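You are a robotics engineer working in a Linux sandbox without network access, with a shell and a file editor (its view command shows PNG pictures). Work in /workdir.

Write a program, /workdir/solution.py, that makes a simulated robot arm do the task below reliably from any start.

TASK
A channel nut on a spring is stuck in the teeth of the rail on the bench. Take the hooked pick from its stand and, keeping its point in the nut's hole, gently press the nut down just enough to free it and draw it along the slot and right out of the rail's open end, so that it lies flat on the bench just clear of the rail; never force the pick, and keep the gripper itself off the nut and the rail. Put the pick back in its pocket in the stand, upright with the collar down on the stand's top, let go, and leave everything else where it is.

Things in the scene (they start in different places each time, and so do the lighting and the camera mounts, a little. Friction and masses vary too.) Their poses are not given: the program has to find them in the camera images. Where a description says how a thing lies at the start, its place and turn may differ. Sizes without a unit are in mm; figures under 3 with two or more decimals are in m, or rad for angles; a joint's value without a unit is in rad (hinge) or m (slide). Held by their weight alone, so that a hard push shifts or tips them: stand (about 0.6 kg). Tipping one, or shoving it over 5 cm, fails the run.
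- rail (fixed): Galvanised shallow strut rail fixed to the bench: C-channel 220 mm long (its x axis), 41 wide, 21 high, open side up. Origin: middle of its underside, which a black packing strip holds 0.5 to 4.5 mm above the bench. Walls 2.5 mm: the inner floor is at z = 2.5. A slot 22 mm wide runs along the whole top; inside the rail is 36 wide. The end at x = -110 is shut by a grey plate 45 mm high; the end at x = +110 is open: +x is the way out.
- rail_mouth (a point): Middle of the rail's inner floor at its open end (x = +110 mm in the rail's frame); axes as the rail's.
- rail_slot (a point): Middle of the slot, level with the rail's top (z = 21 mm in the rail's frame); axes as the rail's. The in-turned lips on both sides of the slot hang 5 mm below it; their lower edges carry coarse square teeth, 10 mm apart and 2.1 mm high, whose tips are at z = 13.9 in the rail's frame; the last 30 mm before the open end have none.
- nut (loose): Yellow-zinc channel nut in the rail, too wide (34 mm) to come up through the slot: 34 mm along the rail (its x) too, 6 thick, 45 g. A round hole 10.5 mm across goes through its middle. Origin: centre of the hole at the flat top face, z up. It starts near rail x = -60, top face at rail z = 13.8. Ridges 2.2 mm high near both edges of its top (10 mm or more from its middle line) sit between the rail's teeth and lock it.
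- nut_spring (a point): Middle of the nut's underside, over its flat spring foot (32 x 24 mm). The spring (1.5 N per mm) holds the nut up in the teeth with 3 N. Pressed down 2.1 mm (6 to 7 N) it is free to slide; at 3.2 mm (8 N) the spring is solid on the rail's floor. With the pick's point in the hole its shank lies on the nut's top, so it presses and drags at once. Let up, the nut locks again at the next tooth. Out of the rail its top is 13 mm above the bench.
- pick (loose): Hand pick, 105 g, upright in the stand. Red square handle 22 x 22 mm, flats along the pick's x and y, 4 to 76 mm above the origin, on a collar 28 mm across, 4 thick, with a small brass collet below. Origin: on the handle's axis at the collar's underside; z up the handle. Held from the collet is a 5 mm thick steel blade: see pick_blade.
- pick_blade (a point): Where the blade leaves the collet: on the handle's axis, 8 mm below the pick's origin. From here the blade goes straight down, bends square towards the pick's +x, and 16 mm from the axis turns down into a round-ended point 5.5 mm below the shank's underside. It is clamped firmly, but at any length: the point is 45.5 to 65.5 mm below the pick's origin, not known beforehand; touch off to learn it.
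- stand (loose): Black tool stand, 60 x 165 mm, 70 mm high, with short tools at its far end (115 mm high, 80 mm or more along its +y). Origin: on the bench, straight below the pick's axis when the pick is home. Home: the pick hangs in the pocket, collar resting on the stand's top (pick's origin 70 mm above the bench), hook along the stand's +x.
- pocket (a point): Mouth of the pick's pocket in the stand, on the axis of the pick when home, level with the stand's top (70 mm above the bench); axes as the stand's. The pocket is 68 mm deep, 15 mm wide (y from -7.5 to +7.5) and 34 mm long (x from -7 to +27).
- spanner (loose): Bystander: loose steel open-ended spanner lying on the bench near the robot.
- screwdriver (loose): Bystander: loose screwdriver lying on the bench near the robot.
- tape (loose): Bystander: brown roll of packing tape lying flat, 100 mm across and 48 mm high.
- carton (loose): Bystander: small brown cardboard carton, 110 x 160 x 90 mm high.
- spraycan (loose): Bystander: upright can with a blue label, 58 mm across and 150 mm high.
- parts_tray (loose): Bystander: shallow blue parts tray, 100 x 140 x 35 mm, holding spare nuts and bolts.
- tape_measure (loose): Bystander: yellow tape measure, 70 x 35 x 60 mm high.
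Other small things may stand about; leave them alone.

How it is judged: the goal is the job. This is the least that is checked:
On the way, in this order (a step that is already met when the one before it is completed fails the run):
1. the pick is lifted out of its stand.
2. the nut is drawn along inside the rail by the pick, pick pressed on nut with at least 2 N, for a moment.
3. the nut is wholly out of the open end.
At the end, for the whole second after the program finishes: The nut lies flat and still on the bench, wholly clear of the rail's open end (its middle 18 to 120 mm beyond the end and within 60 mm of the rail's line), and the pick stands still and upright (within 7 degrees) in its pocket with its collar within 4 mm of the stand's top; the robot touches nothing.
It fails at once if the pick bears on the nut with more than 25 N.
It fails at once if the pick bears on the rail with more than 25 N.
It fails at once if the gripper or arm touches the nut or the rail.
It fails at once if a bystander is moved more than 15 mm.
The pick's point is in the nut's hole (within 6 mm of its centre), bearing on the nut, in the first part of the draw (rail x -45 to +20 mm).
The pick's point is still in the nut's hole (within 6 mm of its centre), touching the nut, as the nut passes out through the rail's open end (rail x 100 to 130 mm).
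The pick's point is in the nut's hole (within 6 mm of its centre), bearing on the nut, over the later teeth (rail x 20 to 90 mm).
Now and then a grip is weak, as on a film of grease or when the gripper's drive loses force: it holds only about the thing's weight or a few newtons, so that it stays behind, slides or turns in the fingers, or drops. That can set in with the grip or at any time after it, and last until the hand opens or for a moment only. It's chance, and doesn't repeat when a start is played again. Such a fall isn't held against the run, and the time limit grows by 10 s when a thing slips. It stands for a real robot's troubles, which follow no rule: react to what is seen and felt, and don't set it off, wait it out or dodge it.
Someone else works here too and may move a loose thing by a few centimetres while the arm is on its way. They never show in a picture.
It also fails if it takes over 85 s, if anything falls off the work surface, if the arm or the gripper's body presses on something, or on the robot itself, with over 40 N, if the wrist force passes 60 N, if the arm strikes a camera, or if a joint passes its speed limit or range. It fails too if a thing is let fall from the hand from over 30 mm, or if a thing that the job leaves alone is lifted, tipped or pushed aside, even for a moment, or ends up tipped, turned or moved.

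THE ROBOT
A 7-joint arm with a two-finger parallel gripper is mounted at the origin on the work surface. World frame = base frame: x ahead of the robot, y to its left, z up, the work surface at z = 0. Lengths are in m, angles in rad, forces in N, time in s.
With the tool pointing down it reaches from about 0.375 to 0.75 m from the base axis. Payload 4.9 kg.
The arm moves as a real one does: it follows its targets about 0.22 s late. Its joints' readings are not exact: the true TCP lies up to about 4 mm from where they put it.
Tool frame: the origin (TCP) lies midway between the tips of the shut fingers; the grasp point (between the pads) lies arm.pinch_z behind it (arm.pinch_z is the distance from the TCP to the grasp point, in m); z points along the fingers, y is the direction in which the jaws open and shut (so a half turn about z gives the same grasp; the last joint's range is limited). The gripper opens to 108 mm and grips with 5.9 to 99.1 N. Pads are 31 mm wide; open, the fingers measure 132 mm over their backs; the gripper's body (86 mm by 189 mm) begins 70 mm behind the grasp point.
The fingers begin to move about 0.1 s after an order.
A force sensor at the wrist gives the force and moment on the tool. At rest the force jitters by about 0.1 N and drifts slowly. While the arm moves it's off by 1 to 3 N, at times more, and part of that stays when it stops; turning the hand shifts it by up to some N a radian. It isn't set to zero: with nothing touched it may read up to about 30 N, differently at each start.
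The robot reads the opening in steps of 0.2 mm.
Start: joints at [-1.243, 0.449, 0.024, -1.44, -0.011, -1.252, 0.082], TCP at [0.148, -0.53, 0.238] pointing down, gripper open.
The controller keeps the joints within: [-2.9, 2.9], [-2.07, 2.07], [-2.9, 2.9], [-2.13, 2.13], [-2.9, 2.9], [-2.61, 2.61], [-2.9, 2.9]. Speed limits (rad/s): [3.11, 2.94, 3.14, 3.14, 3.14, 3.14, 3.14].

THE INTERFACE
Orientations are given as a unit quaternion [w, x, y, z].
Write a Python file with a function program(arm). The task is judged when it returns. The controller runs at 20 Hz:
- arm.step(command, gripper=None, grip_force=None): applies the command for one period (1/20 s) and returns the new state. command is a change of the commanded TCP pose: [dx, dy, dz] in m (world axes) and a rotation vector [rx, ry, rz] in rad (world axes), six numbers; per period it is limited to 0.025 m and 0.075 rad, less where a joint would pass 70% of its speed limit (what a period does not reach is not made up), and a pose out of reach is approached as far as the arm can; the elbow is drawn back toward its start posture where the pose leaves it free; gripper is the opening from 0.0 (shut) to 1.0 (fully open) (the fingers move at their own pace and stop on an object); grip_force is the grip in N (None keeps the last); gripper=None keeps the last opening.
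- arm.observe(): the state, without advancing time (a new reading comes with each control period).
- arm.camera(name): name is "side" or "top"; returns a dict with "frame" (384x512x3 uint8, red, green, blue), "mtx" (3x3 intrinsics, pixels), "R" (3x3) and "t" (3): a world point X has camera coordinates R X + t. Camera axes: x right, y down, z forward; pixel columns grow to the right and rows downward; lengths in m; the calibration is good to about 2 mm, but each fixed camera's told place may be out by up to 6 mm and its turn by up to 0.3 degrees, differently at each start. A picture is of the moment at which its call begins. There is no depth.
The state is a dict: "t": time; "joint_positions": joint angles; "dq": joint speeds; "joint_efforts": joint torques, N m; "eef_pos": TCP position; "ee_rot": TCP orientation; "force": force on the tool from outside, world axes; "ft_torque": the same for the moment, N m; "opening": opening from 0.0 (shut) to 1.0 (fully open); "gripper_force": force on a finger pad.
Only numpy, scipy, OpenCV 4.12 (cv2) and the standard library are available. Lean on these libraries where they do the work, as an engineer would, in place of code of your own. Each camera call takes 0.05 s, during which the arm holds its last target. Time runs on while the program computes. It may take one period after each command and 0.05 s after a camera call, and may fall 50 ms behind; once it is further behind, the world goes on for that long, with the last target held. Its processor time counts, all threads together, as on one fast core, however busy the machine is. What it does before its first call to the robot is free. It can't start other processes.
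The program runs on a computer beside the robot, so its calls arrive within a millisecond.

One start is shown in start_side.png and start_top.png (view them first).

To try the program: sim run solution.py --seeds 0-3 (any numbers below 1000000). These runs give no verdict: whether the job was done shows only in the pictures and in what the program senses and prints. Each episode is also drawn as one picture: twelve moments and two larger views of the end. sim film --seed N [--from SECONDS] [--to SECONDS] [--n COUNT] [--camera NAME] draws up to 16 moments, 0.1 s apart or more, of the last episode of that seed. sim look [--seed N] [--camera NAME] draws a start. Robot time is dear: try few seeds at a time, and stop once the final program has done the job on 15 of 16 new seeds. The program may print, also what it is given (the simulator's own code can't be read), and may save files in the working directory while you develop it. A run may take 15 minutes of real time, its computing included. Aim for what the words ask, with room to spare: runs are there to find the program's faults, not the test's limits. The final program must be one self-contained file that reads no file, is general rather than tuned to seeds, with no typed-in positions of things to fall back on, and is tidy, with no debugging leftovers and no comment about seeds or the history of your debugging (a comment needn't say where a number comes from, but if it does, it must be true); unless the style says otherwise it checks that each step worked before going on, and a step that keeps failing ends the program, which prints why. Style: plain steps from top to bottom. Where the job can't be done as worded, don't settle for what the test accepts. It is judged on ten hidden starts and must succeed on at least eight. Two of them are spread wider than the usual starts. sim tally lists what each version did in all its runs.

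View /workdir/start_side.png

View /workdir/start_top.png

```bash
cd /workdir; ls -la; sim --help; sim run --help; sim film --help; sim look --help; nproc; python3 -V; python3 -c "import matplotlib"
```

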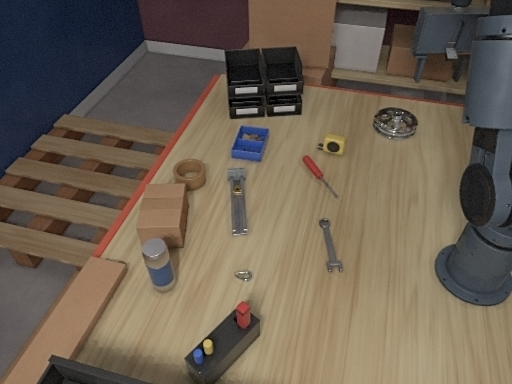

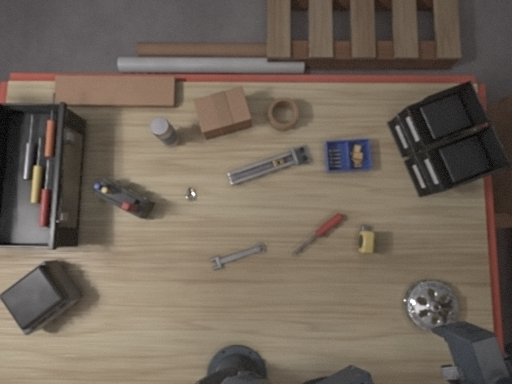

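```text
total 528
drwxr-xr-x  3 agent agent   4096 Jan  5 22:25 .
drwxr-xr-x 23 root  root    4096 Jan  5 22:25 ..
drwxr-xr-x  2 agent agent   4096 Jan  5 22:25 pics
-rw-r--r--  1 agent agent 267230 Jan  1  1970 start_side.png
-rw-r--r--  1 agent agent 256592 Jan  1  1970 start_top.png
usage: sim [-h] {run,look,film,tally} ...

positional arguments:
  {run,look,film,tally}

options:
  -h, --help            show this help message and exit
usage: sim run [-h] [--seeds SEEDS] [--film] program

positional arguments:
  program

options:
  -h, --help     show this help message and exit
  --seeds SEEDS
  --film
usage: sim film [-h] [--seed SEED] [--from START] [--to STOP] [--n N]
                [--camera CAMERA]

options:
  -h, --help       show this help message and exit
  --seed SEED
  --from START
  --to STOP
  --n N
  --camera CAMERA
usage: sim look [-h] [--seed SEED] [--camera CAMERA]

options:
  -h, --help       show this help message and exit
  --seed SEED
  --camera CAMERA
4
Python 3.13.15
Traceback (most recent call last):
  File "<string>", line 1, in <module>
    import matplotlib
ModuleNotFoundError: No module named 'matplotlib'
```

```bash
cd /workdir; mkdir -p data; cat > cap.py <<'E'
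import numpy as np, pickle, time
def program(arm):
    s=arm.observe()
    d={n:[arm.camera(n) for _ in range(4)] for n in("side","top")}
    d['s']=s
    pickle.dump(d,open('/workdir/data/cap_%.5f.pkl'%abs(d['top'][0]['t'][0]),'wb'))
    print('%.5f'%abs(d['top'][0]['t'][0]))
    print(s, arm.pinch_z, [a for a in dir(arm) if a[0]!='_'])
    for n in("side","top"):
        c=d[n][0]; print(n,c['mtx'],c['R'],-np.array(c['R']).T@c['t'])
E
time sim run cap.py --seeds 0-7; ls data pics; sim look --seed 1
```

```text
seed 0: ran (1.7 s)
  peaks (forces smoothed over 0.04 s; joint_speed as a share of its limit): {'wrist_N': 0.04, 'joint_speed': 0.0}
  printed:
    0.06540
    {'t': 0.0, 'joint_positions': array([-1.24280162,  0.44992808,  0.02435055, -1.44056736, -0.01105261,
           -1.25233206,  0.0816035 ]), 'dq': array([-2.35463635e-03, -1.02255068e-03, -1.90450183e-03, -4.36760016e-05,
            7.72685445e-04,  3.42261751e-03,  4.05267309e-04]), 'joint_efforts': array([-1.93500597e-02, -3.98626253e+01, -2.01803904e+00,  1.47757531e+01,
           -8.57869781e-01, -2.19114384e-02,  1.51923802e-02]), 'eef_pos': array([ 0.14762214, -0.52957814,  0.23798067]), 'ee_rot': array([-3.36429388e-04,  7.96384729e-01, -6.04790095e-01, -4.37877428e-04]), 'force': array([ 2.91742916,  5.51699663, -9.2352086 ]), 'ft_torque': array([ 0.18483053, -0.01299011,  0.04901774]), 'gripper_force': 0.0, 'opening': 1.00078125} 0.0115 ['PlanningError', 'camera', 'observe', 'pinch_z', 'step']
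    side [[416.79423442   0.         258.76616823]
     [  0.         416.79423442 196.69963169]
     [  0.           0.           1.        ]] [[-0.96144916 -0.27459859  0.01452984]
     [-0.20332525  0.6743388  -0.70987747]
     [ 0.18513332 -0.68546539 -0.7041753 ]] [0.36613897 0.71590728 0.87291429]
    top [[370.44906331   0.         254.83164699]
     [  0.         370.44906331 189.41034873]
     [  0.           0.           1.        ]] [[-0.00731833 -0.99997154  0.00183546]
     [-0.98869982  0.00696097 -0.14974718]
     [ 0.14973014 -0.00291062 -0.98872262]] [ 0.40639872 -0.06617114  1.19946275]
seed 1: ran (1.7 s)
  peaks (forces smoothed over 0.04 s; joint_speed as a share of its limit): {'wrist_N': 0.04, 'joint_speed': 0.0}
  printed:
    0.04301
    {'t': 0.0, 'joint_positions': array([-1.24279937,  0.44993015,  0.0243474 , -1.4405696 , -0.01105197,
           -1.2523261 ,  0.08159904]), 'dq': array([-0.00202044, -0.00017381,  0.00245576,  0.00193342,  0.00105956,
            0.00168787,  0.00106002]), 'joint_efforts': array([-1.71313897e-02, -3.98461162e+01, -2.01010255e+00,  1.47954052e+01,
           -8.43163763e-01, -1.55708211e-02,  1.49338935e-02]), 'eef_pos': array([ 0.14762223, -0.52957883,  0.23797888]), 'ee_rot': array([-3.35698620e-04,  7.96385849e-01, -6.04788620e-01, -4.37382504e-04]), 'force': array([ 0.79662391, -5.32389812, -2.38316058]), 'ft_torque': array([ 0.01480987, -0.01167049,  0.01680454]), 'gripper_force': 0.0, 'opening': 1.00078125} 0.0115 ['PlanningError', 'camera', 'observe', 'pinch_z', 'step']
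    side [[416.79423442   0.         258.76616823]
     [  0.         416.79423442 196.69963169]
     [  0.           0.           1.        ]] [[-0.97024925 -0.24162969 -0.01521434]
     [-0.16094965  0.69067582 -0.70502632]
     [ 0.18086347 -0.68160252 -0.70901792]] [0.36570566 0.73023619 0.88733263]
    top [[370.44906331   0.         254.83164699]
     [  0.         370.44906331 189.41034873]
     [  0.           0.           1.        ]] [[-1.99431056e-02 -9.99793318e-01 -3.94902010e-03]
     [-9.87167146e-01  2.03168738e-02 -1.58392708e-01]
     [ 1.58440203e-01  7.39500400e-04 -9.87368298e-01]] [ 0.3888927  -0.05559859  1.22052215]
seed 2: ran (1.7 s)
  peaks (forces smoothed over 0.04 s; joint_speed as a share of its limit): {'wrist_N': 0.04, 'joint_speed': 0.0}
  printed:
    0.07768
    {'t': 0.0, 'joint_positions': array([-1.24279633,  0.44993023,  0.02434885, -1.44056757, -0.01105442,
           -1.25232429,  0.08160055]), 'dq': array([ 0.00135542,  0.00073804,  0.00135783, -0.00170981,  0.00077744,
            0.00052175,  0.00035357]), 'joint_efforts': array([-1.96478886e-02, -3.98612696e+01, -2.03477658e+00,  1.47755730e+01,
           -8.53346961e-01, -2.07909952e-02, -2.66472634e-03]), 'eef_pos': array([ 0.14762437, -0.5295801 ,  0.23797959]), 'ee_rot': array([-3.33960919e-04,  7.96386935e-01, -6.04787192e-01, -4.36246898e-04]), 'force': array([-0.21893597, -1.97580125, -7.94254078]), 'ft_torque': array([ 0.03843469, -0.11743732,  0.02701612]), 'gripper_force': 0.0, 'opening': 1.00078125} 0.0115 ['PlanningError', 'camera', 'observe', 'pinch_z', 'step']
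    side [[416.79423442   0.         258.76616823]
     [  0.         416.79423442 196.69963169]
     [  0.           0.           1.        ]] [[-0.96070737 -0.2775594   0.00145774]
     [-0.1975119   0.67993273 -0.70617316]
     [ 0.19501384 -0.67871368 -0.70803767]] [0.36197911 0.73416743 0.90908928]
    top [[370.44906331   0.         254.83164699]
     [  0.         370.44906331 189.41034873]
     [  0.           0.           1.        ]] [[ 0.01445613 -0.99952724  0.02713531]
     [-0.98797751 -0.01845611 -0.15349205]
     [ 0.1539203  -0.02459018 -0.98777723]] [ 0.40032209 -0.03864328  1.22583155]
seed 3: ran (1.7 s)
  peaks (forces smoothed over 0.04 s; joint_speed as a share of its limit): {'wrist_N': 0.04, 'joint_speed': 0.0}
  printed:
    0.05607
    {'t': 0.0, 'joint_positions': array([-1.24279852,  0.44992982,  0.0243466 , -1.44056782, -0.01104893,
           -1.25232729,  0.08160126]), 'dq': array([ 1.62472420e-04,  1.18909239e-03, -4.62780826e-04, -1.17769255e-03,
           -3.29794433e-04, -1.43744399e-03,  5.55344971e-05]), 'joint_efforts': array([-2.88693824e-03, -3.98542197e+01, -2.02615740e+00,  1.47604961e+01,
           -8.53776166e-01, -1.12087504e-02,  1.83793949e-02]), 'eef_pos': array([ 0.14762334, -0.52957877,  0.23797957]), 'ee_rot': array([-3.36515679e-04,  7.96384924e-01, -6.04789839e-01, -4.36321671e-04]), 'force': array([2.62362774, 0.03720919, 0.33829668]), 'ft_torque': array([-0.00426722, -0.03659765,  0.01720854]), 'gripper_force': 0.0, 'opening': 1.00078125} 0.0115 ['PlanningError', 'camera', 'observe', 'pinch_z', 'step']
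    side [[416.79423442   0.         258.76616823]
     [  0.         416.79423442 196.69963169]
     [  0.           0.           1.        ]] [[-0.96406941 -0.26554221  0.00758381]
     [-0.18656296  0.65645457 -0.73093205]
     [ 0.18911488 -0.70608408 -0.68240811]] [0.3456854  0.73976163 0.87360984]
    top [[370.44906331   0.         254.83164699]
     [  0.         370.44906331 189.41034873]
     [  0.           0.           1.        ]] [[ 0.02325759 -0.99970279 -0.00730884]
     [-0.99203579 -0.02217273 -0.12398935]
     [ 0.12379044  0.01013432 -0.99225663]] [ 0.41335181 -0.05544154  1.22674189]
seed 4: ran (1.7 s)
  peaks (forces smoothed over 0.04 s; joint_speed as a share of its limit): {'wrist_N': 0.04, 'joint_speed': 0.0}
  printed:
    0.05636
    {'t': 0.0, 'joint_positions': array([-1.24279884,  0.44993025,  0.02434822, -1.44056602, -0.0110515 ,
           -1.25232744,  0.08159636]), 'dq': array([-7.30007357e-04, -1.09092933e-03, -1.06097760e-03,  4.95320166e-04,
            5.46727052e-04, -5.04686076e-04,  4.96089389e-05]), 'joint_efforts': array([-1.37233429e-02, -3.98746305e+01, -2.03219033e+00,  1.47786005e+01,
           -8.61286320e-01,  9.42783067e-04, -6.66403241e-03]), 'eef_pos': array([ 0.14762348, -0.52957976,  0.23798001]), 'ee_rot': array([-3.35451540e-04,  7.96386987e-01, -6.04787123e-01, -4.36259412e-04]), 'force': array([-6.58378032, -0.59409923, -1.96652214]), 'ft_torque': array([-0.02473215,  0.17618309,  0.06252099]), 'gripper_force': 0.0, 'opening': 1.00078125} 0.0115 ['PlanningError', 'camera', 'observe', 'pinch_z', 'step']
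    side [[416.79423442   0.         258.76616823]
     [  0.         416.79423442 196.69963169]
     [  0.           0.           1.        ]] [[-0.97502767 -0.22203594  0.00459223]
     [-0.16278663  0.70047438 -0.69486413]
     [ 0.15106807 -0.67825931 -0.71912638]] [0.38133886 0.70309306 0.90187544]
    top [[370.44906331   0.         254.83164699]
     [  0.         370.44906331 189.41034873]
     [  0.           0.           1.        ]] [[ 0.01188507 -0.99983331 -0.01385984]
     [-0.98698665 -0.00950719 -0.16052091]
     [ 0.16036238  0.01558728 -0.98693513]] [ 0.38994877 -0.06870149  1.22391101]
seed 5: ran (1.7 s)
  peaks (forces smoothed over 0.04 s; joint_speed as a share of its limit): {'wrist_N': 0.04, 'joint_speed': 0.0}
  printed:
    0.05767
    {'t': 0.0, 'joint_positions': array([-1.24279835,  0.44992785,  0.02434763, -1.44057127, -0.01105107,
           -1.25233027,  0.08159568]), 'dq': array([-1.19019115e-03, -2.10189891e-03,  6.83201067e-04, -7.93027155e-05,
            6.77581993e-04, -2.92930525e-03, -1.27543734e-03]), 'joint_efforts': array([-6.83747541e-03, -3.98786402e+01, -2.01705956e+00,  1.47528971e+01,
           -8.64265410e-01, -2.48909815e-02,  2.19294584e-02]), 'eef_pos': array([ 0.14762243, -0.52957655,  0.23797951]), 'ee_rot': array([-3.37030547e-04,  7.96387156e-01, -6.04786898e-01, -4.38632260e-04]), 'force': array([ 1.22490396, -6.47542306, -1.27972625]), 'ft_torque': array([-0.43841079, -0.04068711, -0.20130935]), 'gripper_force': 0.0, 'opening': 1.00078125} 0.0115 ['PlanningError', 'camera', 'observe', 'pinch_z', 'step']
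    side [[416.79423442   0.         258.76616823]
     [  0.         416.79423442 196.69963169]
     [  0.           0.           1.        ]] [[-0.96806003 -0.24989169 -0.02034489]
     [-0.16037357  0.67955727 -0.71587864]
     [ 0.19271764 -0.68975072 -0.69792826]] [0.34873079 0.72692519 0.89277771]
    top [[370.44906331   0.         254.83164699]
     [  0.         370.44906331 189.41034873]
     [  0.           0.           1.        ]] [[-0.01610366 -0.99972931  0.01679247]
     [-0.98924794  0.01348876 -0.14562478]
     [ 0.14535885 -0.018957   -0.98919737]] [ 0.39884598 -0.04375549  1.21158387]
seed 6: ran (1.7 s)
  peaks (forces smoothed over 0.04 s; joint_speed as a share of its limit): {'wrist_N': 0.04, 'joint_speed': 0.0}
  printed:
    0.07899
    {'t': 0.0, 'joint_positions': array([-1.24280183,  0.44992748,  0.02434755, -1.44056879, -0.01105517,
           -1.25232468,  0.08159958]), 'dq': array([ 8.14281008e-05, -1.26984040e-03, -7.41071755e-04,  6.64365645e-04,
            1.35359320e-04, -6.44314112e-04,  2.66039973e-04]), 'joint_efforts': array([ 2.77100580e-04, -3.98469717e+01, -2.01733449e+00,  1.47787146e+01,
           -8.71560322e-01, -1.23286957e-02,  3.40762328e-03]), 'eef_pos': array([ 0.14762036, -0.52958057,  0.23798077]), 'ee_rot': array([-3.33095488e-04,  7.96385285e-01, -6.04789366e-01, -4.36136825e-04]), 'force': array([-2.84257813,  7.37040428,  0.8129942 ]), 'ft_torque': array([ 0.23048139,  0.11137826, -0.20294687]), 'gripper_force': 0.0, 'opening': 1.00078125} 0.0115 ['PlanningError', 'camera', 'observe', 'pinch_z', 'step']
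    side [[416.79423442   0.         258.76616823]
     [  0.         416.79423442 196.69963169]
     [  0.           0.           1.        ]] [[-0.96661928 -0.25568536  0.01649717]
     [-0.18966138  0.67075222 -0.71702163]
     [ 0.17226642 -0.69621581 -0.69685567]] [0.36629098 0.71646936 0.88617579]
    top [[370.44906331   0.         254.83164699]
     [  0.         370.44906331 189.41034873]
     [  0.           0.           1.        ]] [[ 0.01266106 -0.99991482  0.00316983]
     [-0.99093931 -0.0129712  -0.1336826 ]
     [ 0.13371233 -0.00144855 -0.99101913]] [ 0.4260126  -0.0697533   1.21399276]
seed 7: ran (1.7 s)
  peaks (forces smoothed over 0.04 s; joint_speed as a share of its limit): {'wrist_N': 0.04, 'joint_speed': 0.0}
  printed:
    0.06164
    {'t': 0.0, 'joint_positions': array([-1.242801  ,  0.44993032,  0.02434707, -1.44057213, -0.01105148,
           -1.25232954,  0.08159947]), 'dq': array([ 3.42214335e-05,  1.24561014e-04,  1.86371392e-03, -1.35345562e-03,
            5.12376219e-04,  8.47213963e-04, -8.06221244e-04]), 'joint_efforts': array([ 1.45247951e-02, -3.98727171e+01, -2.04479152e+00,  1.47939920e+01,
           -8.62500156e-01, -3.96603087e-02,  1.64057577e-02]), 'eef_pos': array([ 0.14762052, -0.52957676,  0.23797791]), 'ee_rot': array([-3.37492849e-04,  7.96385098e-01, -6.04789607e-01, -4.39885597e-04]), 'force': array([ 1.554649  , -5.17097091,  0.56184775]), 'ft_torque': array([-0.12746176, -0.03920225, -0.03805094]), 'gripper_force': 0.0, 'opening': 1.00078125} 0.0115 ['PlanningError', 'camera', 'observe', 'pinch_z', 'step']
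    side [[416.79423442   0.         258.76616823]
     [  0.         416.79423442 196.69963169]
     [  0.           0.           1.        ]] [[-0.96809435 -0.24977334 -0.02016469]
     [-0.16761159  0.7052568  -0.68885354]
     [ 0.18627854 -0.66349538 -0.72462003]] [0.3476981  0.71164789 0.89334997]
    top [[370.44906331   0.         254.83164699]
     [  0.         370.44906331 189.41034873]
     [  0.           0.           1.        ]] [[ 0.02958411 -0.99948717 -0.01225495]
     [-0.98632362 -0.02720129 -0.16256018]
     [ 0.16214346  0.01689655 -0.98662252]] [ 0.38568898 -0.06502567  1.2045384 ]
8 run
data:
cap_0.04301.pkl
cap_0.05607.pkl
cap_0.05636.pkl
cap_0.05767.pkl
cap_0.06164.pkl
cap_0.06540.pkl
cap_0.07768.pkl
cap_0.07899.pkl

pics:
picture: /workdir/pics/look_1.png

real	0m8.973s
user	0m0.022s
sys	0m0.004s
```

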